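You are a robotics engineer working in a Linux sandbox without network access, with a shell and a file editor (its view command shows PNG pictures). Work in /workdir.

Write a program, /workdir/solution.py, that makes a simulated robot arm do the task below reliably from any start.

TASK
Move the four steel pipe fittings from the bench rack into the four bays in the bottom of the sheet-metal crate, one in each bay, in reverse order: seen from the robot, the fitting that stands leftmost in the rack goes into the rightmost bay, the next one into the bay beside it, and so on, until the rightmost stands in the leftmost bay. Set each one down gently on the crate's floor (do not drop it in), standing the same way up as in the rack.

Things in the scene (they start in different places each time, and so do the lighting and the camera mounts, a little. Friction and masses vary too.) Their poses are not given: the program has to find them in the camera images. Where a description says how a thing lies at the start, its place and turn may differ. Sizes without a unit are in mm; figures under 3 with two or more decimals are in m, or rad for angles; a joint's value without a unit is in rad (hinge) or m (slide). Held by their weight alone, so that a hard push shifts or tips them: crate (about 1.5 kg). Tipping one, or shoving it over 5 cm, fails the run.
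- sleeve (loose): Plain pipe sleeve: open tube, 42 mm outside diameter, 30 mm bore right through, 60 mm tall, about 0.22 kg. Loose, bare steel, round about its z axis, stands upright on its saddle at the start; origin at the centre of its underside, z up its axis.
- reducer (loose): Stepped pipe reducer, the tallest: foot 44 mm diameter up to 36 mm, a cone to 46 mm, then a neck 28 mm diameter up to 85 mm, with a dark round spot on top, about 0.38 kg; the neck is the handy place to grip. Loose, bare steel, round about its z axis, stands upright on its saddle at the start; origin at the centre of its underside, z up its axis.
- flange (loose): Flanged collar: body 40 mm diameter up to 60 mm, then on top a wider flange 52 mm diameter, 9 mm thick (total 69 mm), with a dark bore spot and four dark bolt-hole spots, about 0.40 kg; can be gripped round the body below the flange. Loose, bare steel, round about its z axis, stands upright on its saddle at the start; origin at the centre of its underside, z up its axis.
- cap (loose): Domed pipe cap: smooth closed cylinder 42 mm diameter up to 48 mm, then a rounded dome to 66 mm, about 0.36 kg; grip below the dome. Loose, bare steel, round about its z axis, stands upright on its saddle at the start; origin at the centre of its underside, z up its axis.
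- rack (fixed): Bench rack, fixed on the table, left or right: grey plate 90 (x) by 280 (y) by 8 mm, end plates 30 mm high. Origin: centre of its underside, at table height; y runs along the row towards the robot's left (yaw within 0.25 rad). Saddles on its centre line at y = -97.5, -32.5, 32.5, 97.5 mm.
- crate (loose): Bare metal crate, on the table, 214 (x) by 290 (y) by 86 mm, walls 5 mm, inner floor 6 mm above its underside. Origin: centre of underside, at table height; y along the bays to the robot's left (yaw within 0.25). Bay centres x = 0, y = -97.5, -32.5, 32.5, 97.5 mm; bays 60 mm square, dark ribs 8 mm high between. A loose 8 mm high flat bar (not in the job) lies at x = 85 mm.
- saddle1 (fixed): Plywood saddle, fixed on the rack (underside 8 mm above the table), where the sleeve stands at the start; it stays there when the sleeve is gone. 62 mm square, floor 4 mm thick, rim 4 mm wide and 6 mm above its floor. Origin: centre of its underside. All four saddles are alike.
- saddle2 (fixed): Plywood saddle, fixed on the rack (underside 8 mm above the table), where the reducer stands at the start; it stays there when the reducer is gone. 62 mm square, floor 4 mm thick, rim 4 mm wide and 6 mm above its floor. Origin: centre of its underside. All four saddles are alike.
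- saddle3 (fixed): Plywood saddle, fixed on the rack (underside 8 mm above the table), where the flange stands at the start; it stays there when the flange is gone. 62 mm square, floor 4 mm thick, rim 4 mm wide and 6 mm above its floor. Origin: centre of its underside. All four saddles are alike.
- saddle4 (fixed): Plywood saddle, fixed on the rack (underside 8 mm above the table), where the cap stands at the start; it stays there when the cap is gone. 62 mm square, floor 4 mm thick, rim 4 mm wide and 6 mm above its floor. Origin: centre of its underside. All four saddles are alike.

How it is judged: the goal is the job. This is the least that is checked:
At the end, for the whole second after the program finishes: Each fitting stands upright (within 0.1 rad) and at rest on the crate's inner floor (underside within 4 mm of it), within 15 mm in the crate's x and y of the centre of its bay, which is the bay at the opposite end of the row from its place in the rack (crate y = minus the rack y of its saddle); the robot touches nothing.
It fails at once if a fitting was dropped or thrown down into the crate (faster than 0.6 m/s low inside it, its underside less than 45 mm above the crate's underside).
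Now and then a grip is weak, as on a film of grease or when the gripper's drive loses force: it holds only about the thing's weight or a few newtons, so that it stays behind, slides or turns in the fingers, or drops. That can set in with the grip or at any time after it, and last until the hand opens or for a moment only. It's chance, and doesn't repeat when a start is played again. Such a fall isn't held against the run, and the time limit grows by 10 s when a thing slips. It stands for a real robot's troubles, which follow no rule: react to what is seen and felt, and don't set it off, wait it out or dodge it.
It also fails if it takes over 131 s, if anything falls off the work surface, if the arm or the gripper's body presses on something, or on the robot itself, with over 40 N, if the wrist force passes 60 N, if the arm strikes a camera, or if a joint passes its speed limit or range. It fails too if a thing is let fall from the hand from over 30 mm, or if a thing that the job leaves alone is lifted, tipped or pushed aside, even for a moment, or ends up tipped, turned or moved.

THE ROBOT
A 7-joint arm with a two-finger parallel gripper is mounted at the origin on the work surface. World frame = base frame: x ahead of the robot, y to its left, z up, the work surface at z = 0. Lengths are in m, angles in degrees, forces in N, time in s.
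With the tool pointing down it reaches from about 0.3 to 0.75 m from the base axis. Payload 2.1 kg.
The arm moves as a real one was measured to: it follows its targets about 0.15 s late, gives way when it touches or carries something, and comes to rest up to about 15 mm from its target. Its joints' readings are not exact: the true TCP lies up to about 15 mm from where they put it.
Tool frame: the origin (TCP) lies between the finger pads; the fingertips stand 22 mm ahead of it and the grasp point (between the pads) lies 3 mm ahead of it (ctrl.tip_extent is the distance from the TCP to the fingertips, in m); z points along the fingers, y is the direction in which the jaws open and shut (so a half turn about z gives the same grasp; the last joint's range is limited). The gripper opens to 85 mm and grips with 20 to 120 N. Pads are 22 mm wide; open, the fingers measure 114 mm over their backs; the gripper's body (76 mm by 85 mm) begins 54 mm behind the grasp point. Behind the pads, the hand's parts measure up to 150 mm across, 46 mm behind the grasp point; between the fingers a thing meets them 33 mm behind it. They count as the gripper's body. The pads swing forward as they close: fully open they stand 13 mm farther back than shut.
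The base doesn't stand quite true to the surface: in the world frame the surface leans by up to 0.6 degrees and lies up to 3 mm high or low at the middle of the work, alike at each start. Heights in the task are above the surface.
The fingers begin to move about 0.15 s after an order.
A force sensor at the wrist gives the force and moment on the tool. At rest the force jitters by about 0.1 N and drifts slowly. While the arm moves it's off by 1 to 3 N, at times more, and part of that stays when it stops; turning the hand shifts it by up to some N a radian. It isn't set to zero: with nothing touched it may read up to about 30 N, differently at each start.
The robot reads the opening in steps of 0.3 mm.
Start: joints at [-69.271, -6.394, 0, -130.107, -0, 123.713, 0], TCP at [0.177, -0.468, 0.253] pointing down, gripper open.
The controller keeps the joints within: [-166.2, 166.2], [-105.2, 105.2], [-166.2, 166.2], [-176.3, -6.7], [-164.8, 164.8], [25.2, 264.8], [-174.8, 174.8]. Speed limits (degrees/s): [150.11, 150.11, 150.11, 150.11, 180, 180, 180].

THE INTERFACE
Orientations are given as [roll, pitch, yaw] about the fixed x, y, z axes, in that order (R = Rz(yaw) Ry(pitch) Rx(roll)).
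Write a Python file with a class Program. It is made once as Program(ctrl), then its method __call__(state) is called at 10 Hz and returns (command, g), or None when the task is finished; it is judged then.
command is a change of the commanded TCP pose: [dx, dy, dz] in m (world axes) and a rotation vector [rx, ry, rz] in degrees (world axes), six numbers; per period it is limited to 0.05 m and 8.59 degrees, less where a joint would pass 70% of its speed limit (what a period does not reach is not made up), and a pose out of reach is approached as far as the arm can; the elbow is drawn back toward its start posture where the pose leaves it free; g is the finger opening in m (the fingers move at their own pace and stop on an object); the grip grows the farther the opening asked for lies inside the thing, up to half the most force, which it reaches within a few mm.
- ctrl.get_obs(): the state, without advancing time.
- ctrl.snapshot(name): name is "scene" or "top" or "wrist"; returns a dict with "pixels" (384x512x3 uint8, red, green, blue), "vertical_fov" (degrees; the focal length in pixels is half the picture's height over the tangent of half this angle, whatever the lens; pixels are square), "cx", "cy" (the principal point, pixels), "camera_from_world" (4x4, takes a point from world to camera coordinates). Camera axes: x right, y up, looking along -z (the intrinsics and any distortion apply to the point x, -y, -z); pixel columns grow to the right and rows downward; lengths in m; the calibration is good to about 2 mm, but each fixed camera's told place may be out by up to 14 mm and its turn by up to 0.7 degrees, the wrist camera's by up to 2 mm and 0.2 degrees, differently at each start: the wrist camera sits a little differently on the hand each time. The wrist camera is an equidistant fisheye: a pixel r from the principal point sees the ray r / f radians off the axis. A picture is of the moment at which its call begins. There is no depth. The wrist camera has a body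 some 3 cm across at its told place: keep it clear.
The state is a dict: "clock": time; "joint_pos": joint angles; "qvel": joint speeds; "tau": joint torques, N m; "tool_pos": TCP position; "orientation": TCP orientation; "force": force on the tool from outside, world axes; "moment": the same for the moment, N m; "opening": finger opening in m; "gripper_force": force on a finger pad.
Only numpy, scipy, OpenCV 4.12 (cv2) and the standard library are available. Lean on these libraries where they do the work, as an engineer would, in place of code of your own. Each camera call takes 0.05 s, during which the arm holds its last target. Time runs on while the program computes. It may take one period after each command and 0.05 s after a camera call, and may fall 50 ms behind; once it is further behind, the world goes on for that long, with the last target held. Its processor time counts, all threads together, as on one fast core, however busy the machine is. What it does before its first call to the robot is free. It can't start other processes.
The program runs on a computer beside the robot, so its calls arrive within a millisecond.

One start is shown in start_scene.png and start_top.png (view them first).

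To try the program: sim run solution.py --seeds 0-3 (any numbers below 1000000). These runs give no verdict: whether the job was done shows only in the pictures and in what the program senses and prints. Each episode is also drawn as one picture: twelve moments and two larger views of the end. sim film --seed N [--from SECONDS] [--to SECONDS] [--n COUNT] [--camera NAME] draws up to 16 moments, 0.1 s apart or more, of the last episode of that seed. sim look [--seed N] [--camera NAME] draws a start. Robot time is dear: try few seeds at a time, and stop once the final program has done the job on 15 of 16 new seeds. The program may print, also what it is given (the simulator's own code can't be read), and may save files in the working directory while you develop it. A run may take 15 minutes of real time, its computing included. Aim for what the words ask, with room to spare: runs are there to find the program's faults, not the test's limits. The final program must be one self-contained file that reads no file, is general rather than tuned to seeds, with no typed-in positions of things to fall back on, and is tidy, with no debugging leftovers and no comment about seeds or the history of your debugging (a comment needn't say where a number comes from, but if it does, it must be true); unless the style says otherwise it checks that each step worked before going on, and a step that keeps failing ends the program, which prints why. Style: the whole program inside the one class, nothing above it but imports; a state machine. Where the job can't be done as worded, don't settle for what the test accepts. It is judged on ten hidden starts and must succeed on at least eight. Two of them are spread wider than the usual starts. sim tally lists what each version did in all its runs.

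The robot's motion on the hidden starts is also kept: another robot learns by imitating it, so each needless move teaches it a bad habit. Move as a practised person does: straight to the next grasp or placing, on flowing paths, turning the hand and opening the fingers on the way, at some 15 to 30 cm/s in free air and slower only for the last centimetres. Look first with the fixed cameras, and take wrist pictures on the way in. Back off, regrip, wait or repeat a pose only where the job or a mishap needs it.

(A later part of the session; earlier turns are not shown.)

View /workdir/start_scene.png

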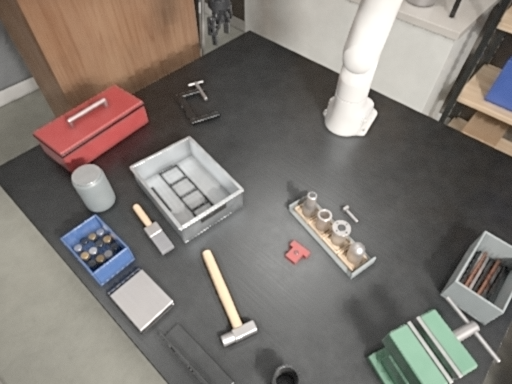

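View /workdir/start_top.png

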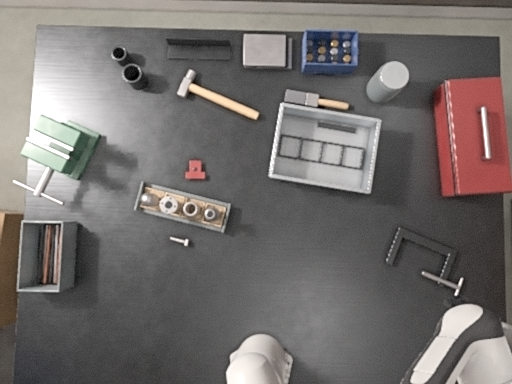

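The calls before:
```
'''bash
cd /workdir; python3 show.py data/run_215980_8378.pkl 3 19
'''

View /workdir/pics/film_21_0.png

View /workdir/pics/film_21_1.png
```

```text
 3.00 approach [524.6 130.9 175.0] e [-40.0 -59.1  11.0] r [1.1 0.4] F [-0.6 -5.2 -2.4] M [-0.1 -0.2] 85.1 0 59ms
         locate rack [629. 114.   0.] 0.50
         fit rack [632.4 112.6   3.1] [-0.8 -0.3 13.6] 0.38
         ident [[18, 10, 63, 30], [0, 0, 0, 0], [0, 0, 0, 0], [0, 0, 0, 0]] ['flange', 'sleeve', 'reducer', 'cap']
         align [-1.3  3.7  0. ] 0.53 126
 3.15 descend  [546.2 165.7 168.6] e [-33.8 -37.2  13.8] r [1.6 1.0] F [ 1.0 -3.3 -1.4] M [ 1.1 -0.4] 85.1 0 
 3.25 descend  [557.3 179.6 163.6] e [-39.7 -27.5  26.7] r [1.3 1.1] F [ 0.6 -4.2 -3.3] M [-0.5  0.0] 85.1 0 85ms
         fit rack [633.5 110.5   1.8] [-1.5 -1.  13.3] 0.49
         ident [[22, 32, 67, 30], [0, 0, 0, 0], [0, 0, 0, 0], [0, 0, 0, 0]] ['flange', 'sleeve', 'reducer', 'cap']
         align [1.7 1.  0. ] 0.59 125
 3.40 descend  [576.6 198.1 155.8] e [-31.4 -11.2  39.5] r [0.7 1.0] F [ 1.1 -4.0 -1.3] M [ 1.1 -0.6] 85.1 0 
 3.50 descend  [588.1 202.8 145.3] e [-22.4  -8.0  43.7] r [0.2 0.7] F [-0.2 -3.8 -1.3] M [ 0.5 -0.3] 85.1 0 60ms
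         fit rack [634.5 108.    6.5] [-1.3 -1.6 13.7] 0.48
         ident [[21, 10, 27, 29], [0, 0, 0, 0], [0, 0, 0, 0], [0, 0, 0, 0]] ['flange', 'sleeve', 'reducer', 'cap']
         align [-1.7  3.7  0. ] 0.54 125
 3.65 descend  [603.8 202.8 118.1] e [-6.0 -8.4 28.4] r [-0.7  0.4] F [ 1.6 -4.8 -3.9] M [-0.3 -1.5] 85.1 0 
 3.75 descend  [607.7 204.3 100.6] e [-2.1 -6.9 19.6] r [-1.6  0.5] F [ 2.8 -4.7 -2.7] M [-0.1 -1.6] 85.1 0 
 3.85 descend  [607.7 206.6  87.3] e [-2.1 -4.6  9.1] r [-2.4  0.3] F [ 1.4 -4.5 -3.4] M [-0.3 -1.2] 85.1 0 
 3.95 grip     [607.7 209.8  78.4] e [-2.1 -1.4  0.2] r [-2.3  0.1] F [-0.5 -4.8 -4.3] M [ 0.3 -0.8] 85.1 0 
 4.05 grip     [609.4 211.7  74.5] e [-0.4  0.5 -3.7] r [-1.8 -0.3] F [ 0.5 -3.9 -2.8] M [ 0.4 -0.8] 85.1 0 
 4.15 grip     [612.3 212.1  74.1] e [ 2.6  0.9 -4.1] r [-1.1 -0.5] F [ 0.7 -4.7 -2.0] M [ 0.5 -0.9] 79.3 0 
 4.25 grip     [614.9 211.3  74.4] e [ 5.2  0.1 -3.8] r [-0.6 -0.8] F [ 0.6 -5.1 -2.4] M [ 0.3 -0.8] 65.8 0 
 4.35 lift     [616.1 210.2  75.3] e [ 6.4 -1.1 -5.5] r [-0.4 -1.0] F [ 1.0 -5.0  4.7] M [ 1.2 -4.3] 51.2 17 
 4.45 lift     [616.5 209.9  75.8] e [  6.8  -1.3 -13.1] r [-0.4 -1.2] F [-0.0 -6.0  1.6] M [-3.2  3.8] 49.8 63 
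 4.55 lift     [616.3 210.4  76.1] e [  6.5  -0.9 -26.2] r [-0.4 -1.1] F [ 1.4 -4.8 -6.4] M [-0.1 -1.4] 49.8 63 
 4.65 lift     [615.0 211.8  77.5] e [  5.2   0.5 -43.5] r [-0.4 -0.8] F [ 0.7 -5.3 -8.0] M [-0.1 -0.2] 49.8 63 
 4.75 lift     [615.9 213.7  85.4] e [  6.2   2.4 -55.3] r [ 0.1 -0.4] F [ 0.5 -4.6 -8.2] M [-0.2  0.1] 49.8 63 
 4.85 carry    [619.6 215.4 101.8] e [  9.8   7.1 -57.7] r [1.2 0.1] F [ 1.4 -4.2 -7.8] M [ 0.2 -1.1] 49.8 63 
 4.95 carry    [621.0 214.9 123.9] e [ 11.1  15.2 -49.0] r [1.8 0.2] F [ 0.0 -5.3 -7.5] M [ 0.1 -1.0] 49.8 63 
 5.05 carry    [618.5 211.7 147.2] e [  8.5  26.5 -33.8] r [1.6 0.0] F [-0.4 -4.3 -6.3] M [ 0.5 -0.4] 49.8 63 
 5.15 carry    [614.2 204.6 166.7] e [  4.0  39.6 -16.9] r [ 1.1 -0.3] F [ 0.4 -3.9 -4.9] M [1.3 0.1] 49.8 63 
 5.25 carry    [610.7 191.8 178.8] e [ 0.2 52.8 -4.8] r [ 0.6 -0.6] F [ 0.1 -2.6 -6.5] M [1.6 0.3] 49.8 63 
 5.35 carry    [609.1 173.2 182.9] e [-1.7 61.1 -0.7] r [ 0.1 -0.8] F [-0.2 -4.3 -5.3] M [ 1.7 -0.0] 49.8 63 
 5.45 carry    [608.6 148.3 181.2] e [-2.5 63.1 -2.4] r [-0.4 -0.9] F [ 0.9 -3.3 -6.9] M [ 1.5 -0.4] 49.8 63 
 5.55 carry    [608.5 118.8 178.0] e [-2.9 60.6 -5.6] r [-1.1 -0.7] F [ 1.6 -4.8 -6.4] M [-0.0 -1.0] 49.8 63 
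 5.65 carry    [608.9  89.2 177.1] e [-2.8 58.0 -6.5] r [-1.4 -0.5] F [ 1.8 -4.8 -8.4] M [-0.7 -1.3] 49.8 63 
 5.75 carry    [609.1  62.0 179.2] e [-2.8 57.6 -4.5] r [-1.5 -0.3] F [ 0.9 -2.9 -7.7] M [-0.6 -1.6] 49.8 63 
 5.85 carry    [608.5  36.4 182.5] e [-3.8 59.0 -1.1] r [-1.3 -0.1] F [ 0.6 -4.5 -6.9] M [-0.2 -1.4] 49.8 63 
 5.95 carry    [607.1  11.0 185.1] e [-5.4 60.5  1.5] r [-1.2 -0.0] F [-0.7 -4.2 -7.1] M [-0.1 -0.8] 49.8 63 
 6.05 carry    [606.3 -14.9 186.1] e [-6.6 61.6  2.5] r [-1.0  0.1] F [ 0.8 -5.5 -5.4] M [-0.3 -0.8] 49.8 63 
 6.15 carry    [606.1 -41.2 185.9] e [-7.1 62.2  2.3] r [-0.7  0.1] F [ 1.2 -4.1 -7.1] M [-0.3 -1.1] 49.8 63 
 6.25 carry    [605.3 -67.5 186.2] e [-8.2 62.9  2.6] r [-0.4  0.1] F [ 0.7 -3.6 -5.8] M [-0.6 -0.9] 49.8 63 
 6.35 carry    [603.6 -93.2 186.4] e [-10.2  64.1   2.8] r [-0.0  0.1] F [-0.4 -4.6 -7.3] M [-0.7 -0.5] 49.8 63 
 6.45 carry    [ 602.1 -118.5  186.3] e [-11.9  65.8   2.7] r [0.2 0.1] F [ 0.3 -4.7 -7.6] M [-0.4  0.8] 49.8 63 
 6.55 carry    [ 603.6 -143.9  186.3] e [-10.8  67.3   2.7] r [0.6 0.0] F [-0.6 -3.3 -5.8] M [-0.3  0.6] 49.8 63 
 6.65 carry    [ 607.6 -169.9  185.9] e [-7.9 69.9  2.3] r [ 1.0 -0.1] F [-0.0 -5.5 -6.6] M [-0.3  0.3] 49.8 63 84ms
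         locate crate [ 629. -219.    0.] 0.42
         fit crate [ 630.4 -220.8    4.3] [-1.7  0.7 -2. ] 0.48
 6.80 lower    [ 614.8 -207.6  183.6] e [-3.8 60.5  2.7] r [ 1.8 -0.4] F [-0.4 -5.8 -8.2] M [-3.1 -0.2] 49.8 63 
 6.90 lower    [ 617.6 -226.1  181.6] e [-4.5 71.5  9.9] r [ 1.8 -0.5] F [ 0.4 -3.6 -7.7] M [1.1 0.1] 49.8 63 56ms
         fit crate [ 628.1 -224.5    3.1] [-1.4  1.6 -2.1] 0.43
 7.05 lower    [ 619.7 -260.2  180.7] e [-4.1 55.9 23.7] r [ 1.2 -0.4] F [ 1.1 -5.6 -6.6] M [-2.2 -0.1] 49.8 63 
 7.15 lower    [ 620.5 -281.4  177.4] e [-3.2 40.8 37.6] r [ 0.8 -0.3] F [-0.1 -2.6 -5.2] M [-0.0  0.1] 49.8 63 63ms
         fit crate [ 625.8 -225.4    1.9] [-1.4  2.6 -2.1] 0.43
 7.30 lower    [ 621.7 -310.8  161.1] e [-1.0 11.9 38.4] r [ 0.3 -0.1] F [-0.1 -8.5 -6.8] M [-4.0  0.1] 49.8 63 
 7.40 lower    [ 622.1 -318.7  145.4] e [-0.4  3.3 39.7] r [-0.4  0.2] F [ 0.1 -7.4 -6.1] M [-3.3 -0.7] 49.8 63 61ms
         fit crate [ 625.2 -224.2    0.7] [-1.6  3.  -2. ] 0.43
 7.55 lower    [ 620.8 -316.3  120.8] e [-1.6  5.2 29.2] r [-1.9  0.9] F [-0.3 -5.6 -7.9] M [-0.9 -0.4] 49.8 63 
 7.65 lower    [ 621.6 -314.3  109.4] e [-0.8  7.1 26.0] r [-2.1  1.1] F [-0.2 -5.2 -6.5] M [-0.5 -0.7] 49.8 63 
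 7.75 touch    [ 623.8 -315.2   98.6] e [ 1.5  6.2 18.8] r [-1.8  0.9] F [-0.0 -5.7 -5.5] M [-1.0 -1.1] 49.8 63 
 7.85 touch    [ 625.7 -318.1   87.7] e [ 3.3  3.4 11.4] r [-1.3  0.5] F [-0.2 -4.1 -7.3] M [-1.0 -1.2] 49.8 63 
 7.95 touch    [ 626.0 -321.2   79.7] e [3.6 0.2 6.9] r [-0.9  0.3] F [ 1.0 -4.9 -7.1] M [-1.4 -0.7] 49.8 63 
 8.05 touch    [ 625.8 -323.1   76.3] e [ 3.4 -1.6  7.0] r [-0.6  0.1] F [-0.3 -4.6 -7.2] M [-1.3 -0.4] 49.8 63 
 8.15 touch    [ 625.8 -323.4   74.7] e [ 3.4 -1.9  8.9] r [-0.3  0.1] F [ 0.5 -5.2 -6.3] M [-1.1 -0.5] 49.8 63 
 8.25 touch    [ 625.6 -322.5   72.5] e [ 3.2 -1.1 10.2] r [-0.1  0.2] F [-0.1 -4.8 -6.5] M [-0.9 -0.4] 49.8 63 
 8.35 touch    [ 625.5 -321.3   70.8] e [ 3.1  0.2 12.0] r [0.0 0.2] F [-0.3 -4.9 -2.3] M [-1.1  1.9] 49.8 63 
 8.45 release  [ 625.7 -321.4   70.6] e [ 3.3  0.1 11.8] r [0.1 0.2] F [-0.8 -4.0  3.0] M [2.2 4.8] 49.8 64 
 8.55 release  [ 625.6 -321.5   70.5] e [ 3.2 -0.0 11.6] r [0.2 0.2] F [-1.3 -3.5  6.4] M [3.7 6.0] 49.8 64 
 8.65 release  [ 625.3 -321.3   69.5] e [ 2.9  0.1 10.7] r [0.3 0.3] F [ 0.3 -4.9 -1.6] M [-0.4 -0.8] 55.9 0 
 8.75 withdraw [ 623.6 -320.7   66.0] e [1.2 0.7 4.6] r [0.3 0.3] F [ 0.3 -4.8 -2.4] M [-0.4 -0.1] 70.2 0 
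 8.85 withdraw [ 623.2 -320.4   64.6] e [ 0.8  1.1 -4.5] r [0.4 0.3] F [ 0.2 -4.9 -2.2] M [-0.3 -0.2] 83.4 0 
 8.95 withdraw [ 623.4 -320.3   64.6] e [  1.0   1.1 -17.3] r [0.5 0.4] F [ 0.2 -4.9 -2.1] M [-0.4 -0.3] 85.1 0 
 9.05 withdraw [ 623.6 -320.4   65.2] e [  1.2   1.0 -34.6] r [0.5 0.3] F [ 0.4 -4.8 -3.0] M [-0.2 -0.0] 85.1 0 
 9.15 withdraw [ 625.6 -321.4   70.7] e [  3.2   0.1 -46.9] r [1.0 0.1] F [ 0.0 -4.7 -3.1] M [-0.2 -0.0] 85.1 0 
 9.25 approach [ 630.0 -323.6   84.7] e [  7.6  -4.9 -45.7] r [ 1.9 -0.3] F [ 1.0 -4.8 -2.6] M [-0.3 -0.4] 85.1 0 27ms
 9.40 approach [ 631.3 -324.0  114.0] e [  8.8 -13.9 -24.2] r [ 2.3 -0.5] F [-0.0 -4.6 -1.8] M [-0.2 -0.2] 85.1 0 
 9.50 approach [ 628.8 -321.8  127.8] e [  6.2 -25.9 -13.2] r [ 1.8 -0.3] F [-0.2 -5.4 -1.9] M [-0.7  0.1] 85.1 0 
 9.60 approach [ 627.0 -316.0  136.3] e [  4.2 -40.1  -5.0] r [1.2 0.1] F [-0.3 -5.2 -1.1] M [-1.0  0.1] 85.1 0 
 9.70 approach [ 627.3 -305.0  140.0] e [  4.2 -54.7  -1.5] r [0.8 0.6] F [ 0.7 -6.5 -0.8] M [-1.3 -0.0] 85.1 0 
 9.80 approach [ 627.8 -287.1  138.8] e [  4.6 -63.4  -3.1] r [0.3 1.0] F [ 0.5 -7.2 -0.0] M [-1.7 -0.4] 85.1 0 
 9.90 approach [ 627.2 -261.8  136.2] e [  3.7 -64.7  -6.1] r [-0.6  1.4] F [ 0.2 -6.4 -2.8] M [-1.3 -0.5] 79.3 0 
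10.00 approach [ 625.9 -232.4  136.1] e [  2.2 -61.8  -6.4] r [-1.5  1.5] F [ 1.5 -4.6 -2.8] M [-0.6 -0.9] 74.9 0 
10.10 approach [ 624.6 -203.4  139.1] e [  0.7 -59.4  -3.8] r [-1.9  1.2] F [ 2.3 -4.8 -2.2] M [-0.3 -1.0] 74.9 0 
10.20 approach [ 623.1 -176.5  142.7] e [ -1.1 -59.1  -0.6] r [-1.7  0.8] F [ 0.7 -4.5 -0.5] M [-0.2 -1.0] 74.9 0 
10.30 approach [ 621.1 -150.7  144.8] e [ -3.3 -59.9   1.2] r [-1.3  0.4] F [ 2.3 -6.4 -1.6] M [-0.3 -0.7] 74.9 0 
10.40 approach [ 619.4 -125.0  145.0] e [ -5.2 -60.7   1.1] r [-0.9  0.2] F [ 0.8 -5.3 -2.4] M [-0.5 -0.4] 74.9 0 
10.50 approach [618.8 -98.9 144.4] e [ -6.1 -61.2   0.1] r [-0.6  0.0] F [ 1.2 -5.4 -2.7] M [-0.3 -0.5] 74.9 0 
10.60 approach [619.3 -72.7 143.8] e [ -5.8 -61.5  -0.7] r [-0.4 -0.1] F [ 1.8 -5.0 -2.6] M [-0.1 -0.5] 74.9 0 
10.70 approach [620.4 -46.5 143.9] e [ -5.0 -62.0  -1.0] r [-0.2 -0.1] F [ 0.2 -5.5 -1.3] M [-0.1 -0.5] 74.9 0 
10.80 approach [621.5 -20.5 144.4] e [ -4.1 -62.5  -0.8] r [-0.1 -0.2] F [-0.6 -3.6 -2.6] M [-0.2 -0.5] 74.9 0 
10.90 approach [622.0   5.4 145.0] e [ -3.8 -63.2  -0.6] r [ 0.0 -0.2] F [ 0.6 -4.5 -1.2] M [-0.2 -0.6] 74.9 0 
11.00 approach [621.4  31.3 145.3] e [ -3.6 -63.0   0.6] r [ 0.0 -0.2] F [ 0.6 -6.2 -1.6] M [-0.1 -0.6] 74.9 0 63ms
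         fit rack [628.2 109.6   1.4] [-1.5 -1.8 13.6] 0.54
         ident [[0, 0, 0, 0], [16, 17, 16, 30], [71, 33, 41, 30], [13, 66, 14, 30]] ['flange', 'cap', 'sleeve', 'reducer']
         align [ 2.  -1.3  0. ] 0.48 44
11.15 descend  [619.0  67.1 145.8] e [ -4.0 -47.3   6.0] r [ 0.1 -0.3] F [ 0.9 -3.5 -2.5] M [ 1.3 -0.2] 74.9 0 
11.25 descend  [617.8  82.9 146.5] e [ -5.2 -45.4  14.5] r [ 0.2 -0.4] F [ 1.4 -5.0 -1.6] M [-0.4 -0.6] 74.9 0 44ms
         fit rack [629.9 110.2   3.3] [-1.6 -1.9 13.6] 0.50
         align [ 0.3 -1.3  0. ] 0.51 44
11.40 descend  [615.5 107.9 145.8] e [ -8.6 -28.5  25.6] r [ 0.3 -0.4] F [ 0.8 -4.0 -2.8] M [ 1.1 -0.3] 74.9 0 
11.50 descend  [615.0 118.8 141.6] e [ -8.2 -22.2  34.5] r [ 0.2 -0.4] F [ 0.1 -4.6 -1.5] M [ 0.3 -0.1] 74.9 0 60ms
         fit rack [631.  110.5   4.2] [-1.5 -1.9 13.6] 0.49
         align [-3.  3.  0.] 0.50 47
11.65 descend  [617.7 130.0 126.6] e [ -4.5 -12.6  32.7] r [ 0.0 -0.2] F [ 0.4 -4.9 -1.9] M [ 0.6 -0.5] 74.9 0 
11.75 descend  [619.8 133.7 114.6] e [-2.9 -9.0 34.2] r [-0.1 -0.0] F [ 0.9 -5.1 -1.5] M [ 0.1 -0.7] 74.9 0 52ms
         fit rack [631.3 111.4   4.4] [-1.4 -1.7 13.7] 0.49
         align [ 0.7 -0.7  0. ] 0.49 49
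11.90 descend  [621.4 137.7  95.4] e [-1.7 -5.1 27.6] r [-0.2  0.2] F [ 0.4 -4.1 -1.6] M [ 0.0 -0.5] 74.9 0 
12.00 descend  [622.5 139.3  85.5] e [-0.7 -3.5 25.4] r [-0.2  0.2] F [ 1.6 -5.4 -2.4] M [-0.0 -0.7] 74.9 0 
12.10 descend  [623.0 140.1  75.3] e [-0.1 -2.7 17.6] r [-0.2  0.2] F [ 1.8 -4.1 -3.0] M [-0.1 -0.5] 74.9 0 
12.20 descend  [623.1 141.1  64.8] e [-0.0 -1.7  7.2] r [-0.1  0.1] F [ 0.5 -4.3 -2.0] M [-0.1 -0.5] 74.9 0 
12.30 grip     [623.7 142.0  57.9] e [ 0.5 -0.8  0.3] r [-0.1  0.1] F [ 0.9 -4.7 -2.4] M [ 0.0 -0.3] 74.9 0 
12.40 grip     [624.9 142.5  56.4] e [ 1.8 -0.3 -1.2] r [ 0.0 -0.0] F [ 0.7 -5.0 -2.2] M [-0.0 -0.4] 74.9 0 
12.50 grip     [626.7 142.8  57.8] e [ 3.6 -0.0  0.2] r [ 0.2 -0.2] F [ 0.5 -4.5 -1.5] M [ 0.1 -0.6] 69.2 0 
12.60 grip     [627.6 142.8  58.4] e [ 4.4 -0.0  0.8] r [ 0.3 -0.3] F [ 0.6 -4.5 -1.7] M [ 0.1 -0.5] 54.9 0 
12.70 lift     [627.9 142.6  58.6] e [ 4.7 -0.2 -1.8] r [ 0.4 -0.4] F [-3.3 -5.5  2.5] M [-1.7 10.1] 40.3 61 
12.80 lift     [628.2 142.4  58.7] e [ 5.1 -0.4 -9.8] r [ 0.4 -0.5] F [-0.4 -4.4  5.0] M [1.8 4.4] 40.3 63 
12.90 lift     [628.3 142.4  58.8] e [  5.2  -0.4 -23.5] r [ 0.4 -0.5] F [ 0.8 -4.8 -2.5] M [-0.3 -0.0] 40.3 62 
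13.00 lift     [628.6 142.4  59.6] e [  5.5  -0.4 -41.8] r [ 0.5 -0.6] F [-0.4 -5.6 -3.9] M [-0.8  2.5] 41.4 12 
13.10 lift     [631.3 143.0  66.6] e [  8.2   0.2 -55.0] r [ 1.1 -0.6] F [-2.3 -4.5 -3.2] M [-1.7  8.0] 41.4 9 
13.20 carry    [631.8 142.9  82.0] e [  8.6   3.1 -58.7] r [ 1.1 -0.7] F [-0.9 -4.8 -2.8] M [-0.8  3.9] 41.4 2 
13.30 ended    [632.4 142.9 105.9] e [  9.3   3.1 -34.8] r [ 1.4 -0.7] F [ 1.6 -3.5 -2.2] M [ 0.3 -0.5] 28.1 0
```

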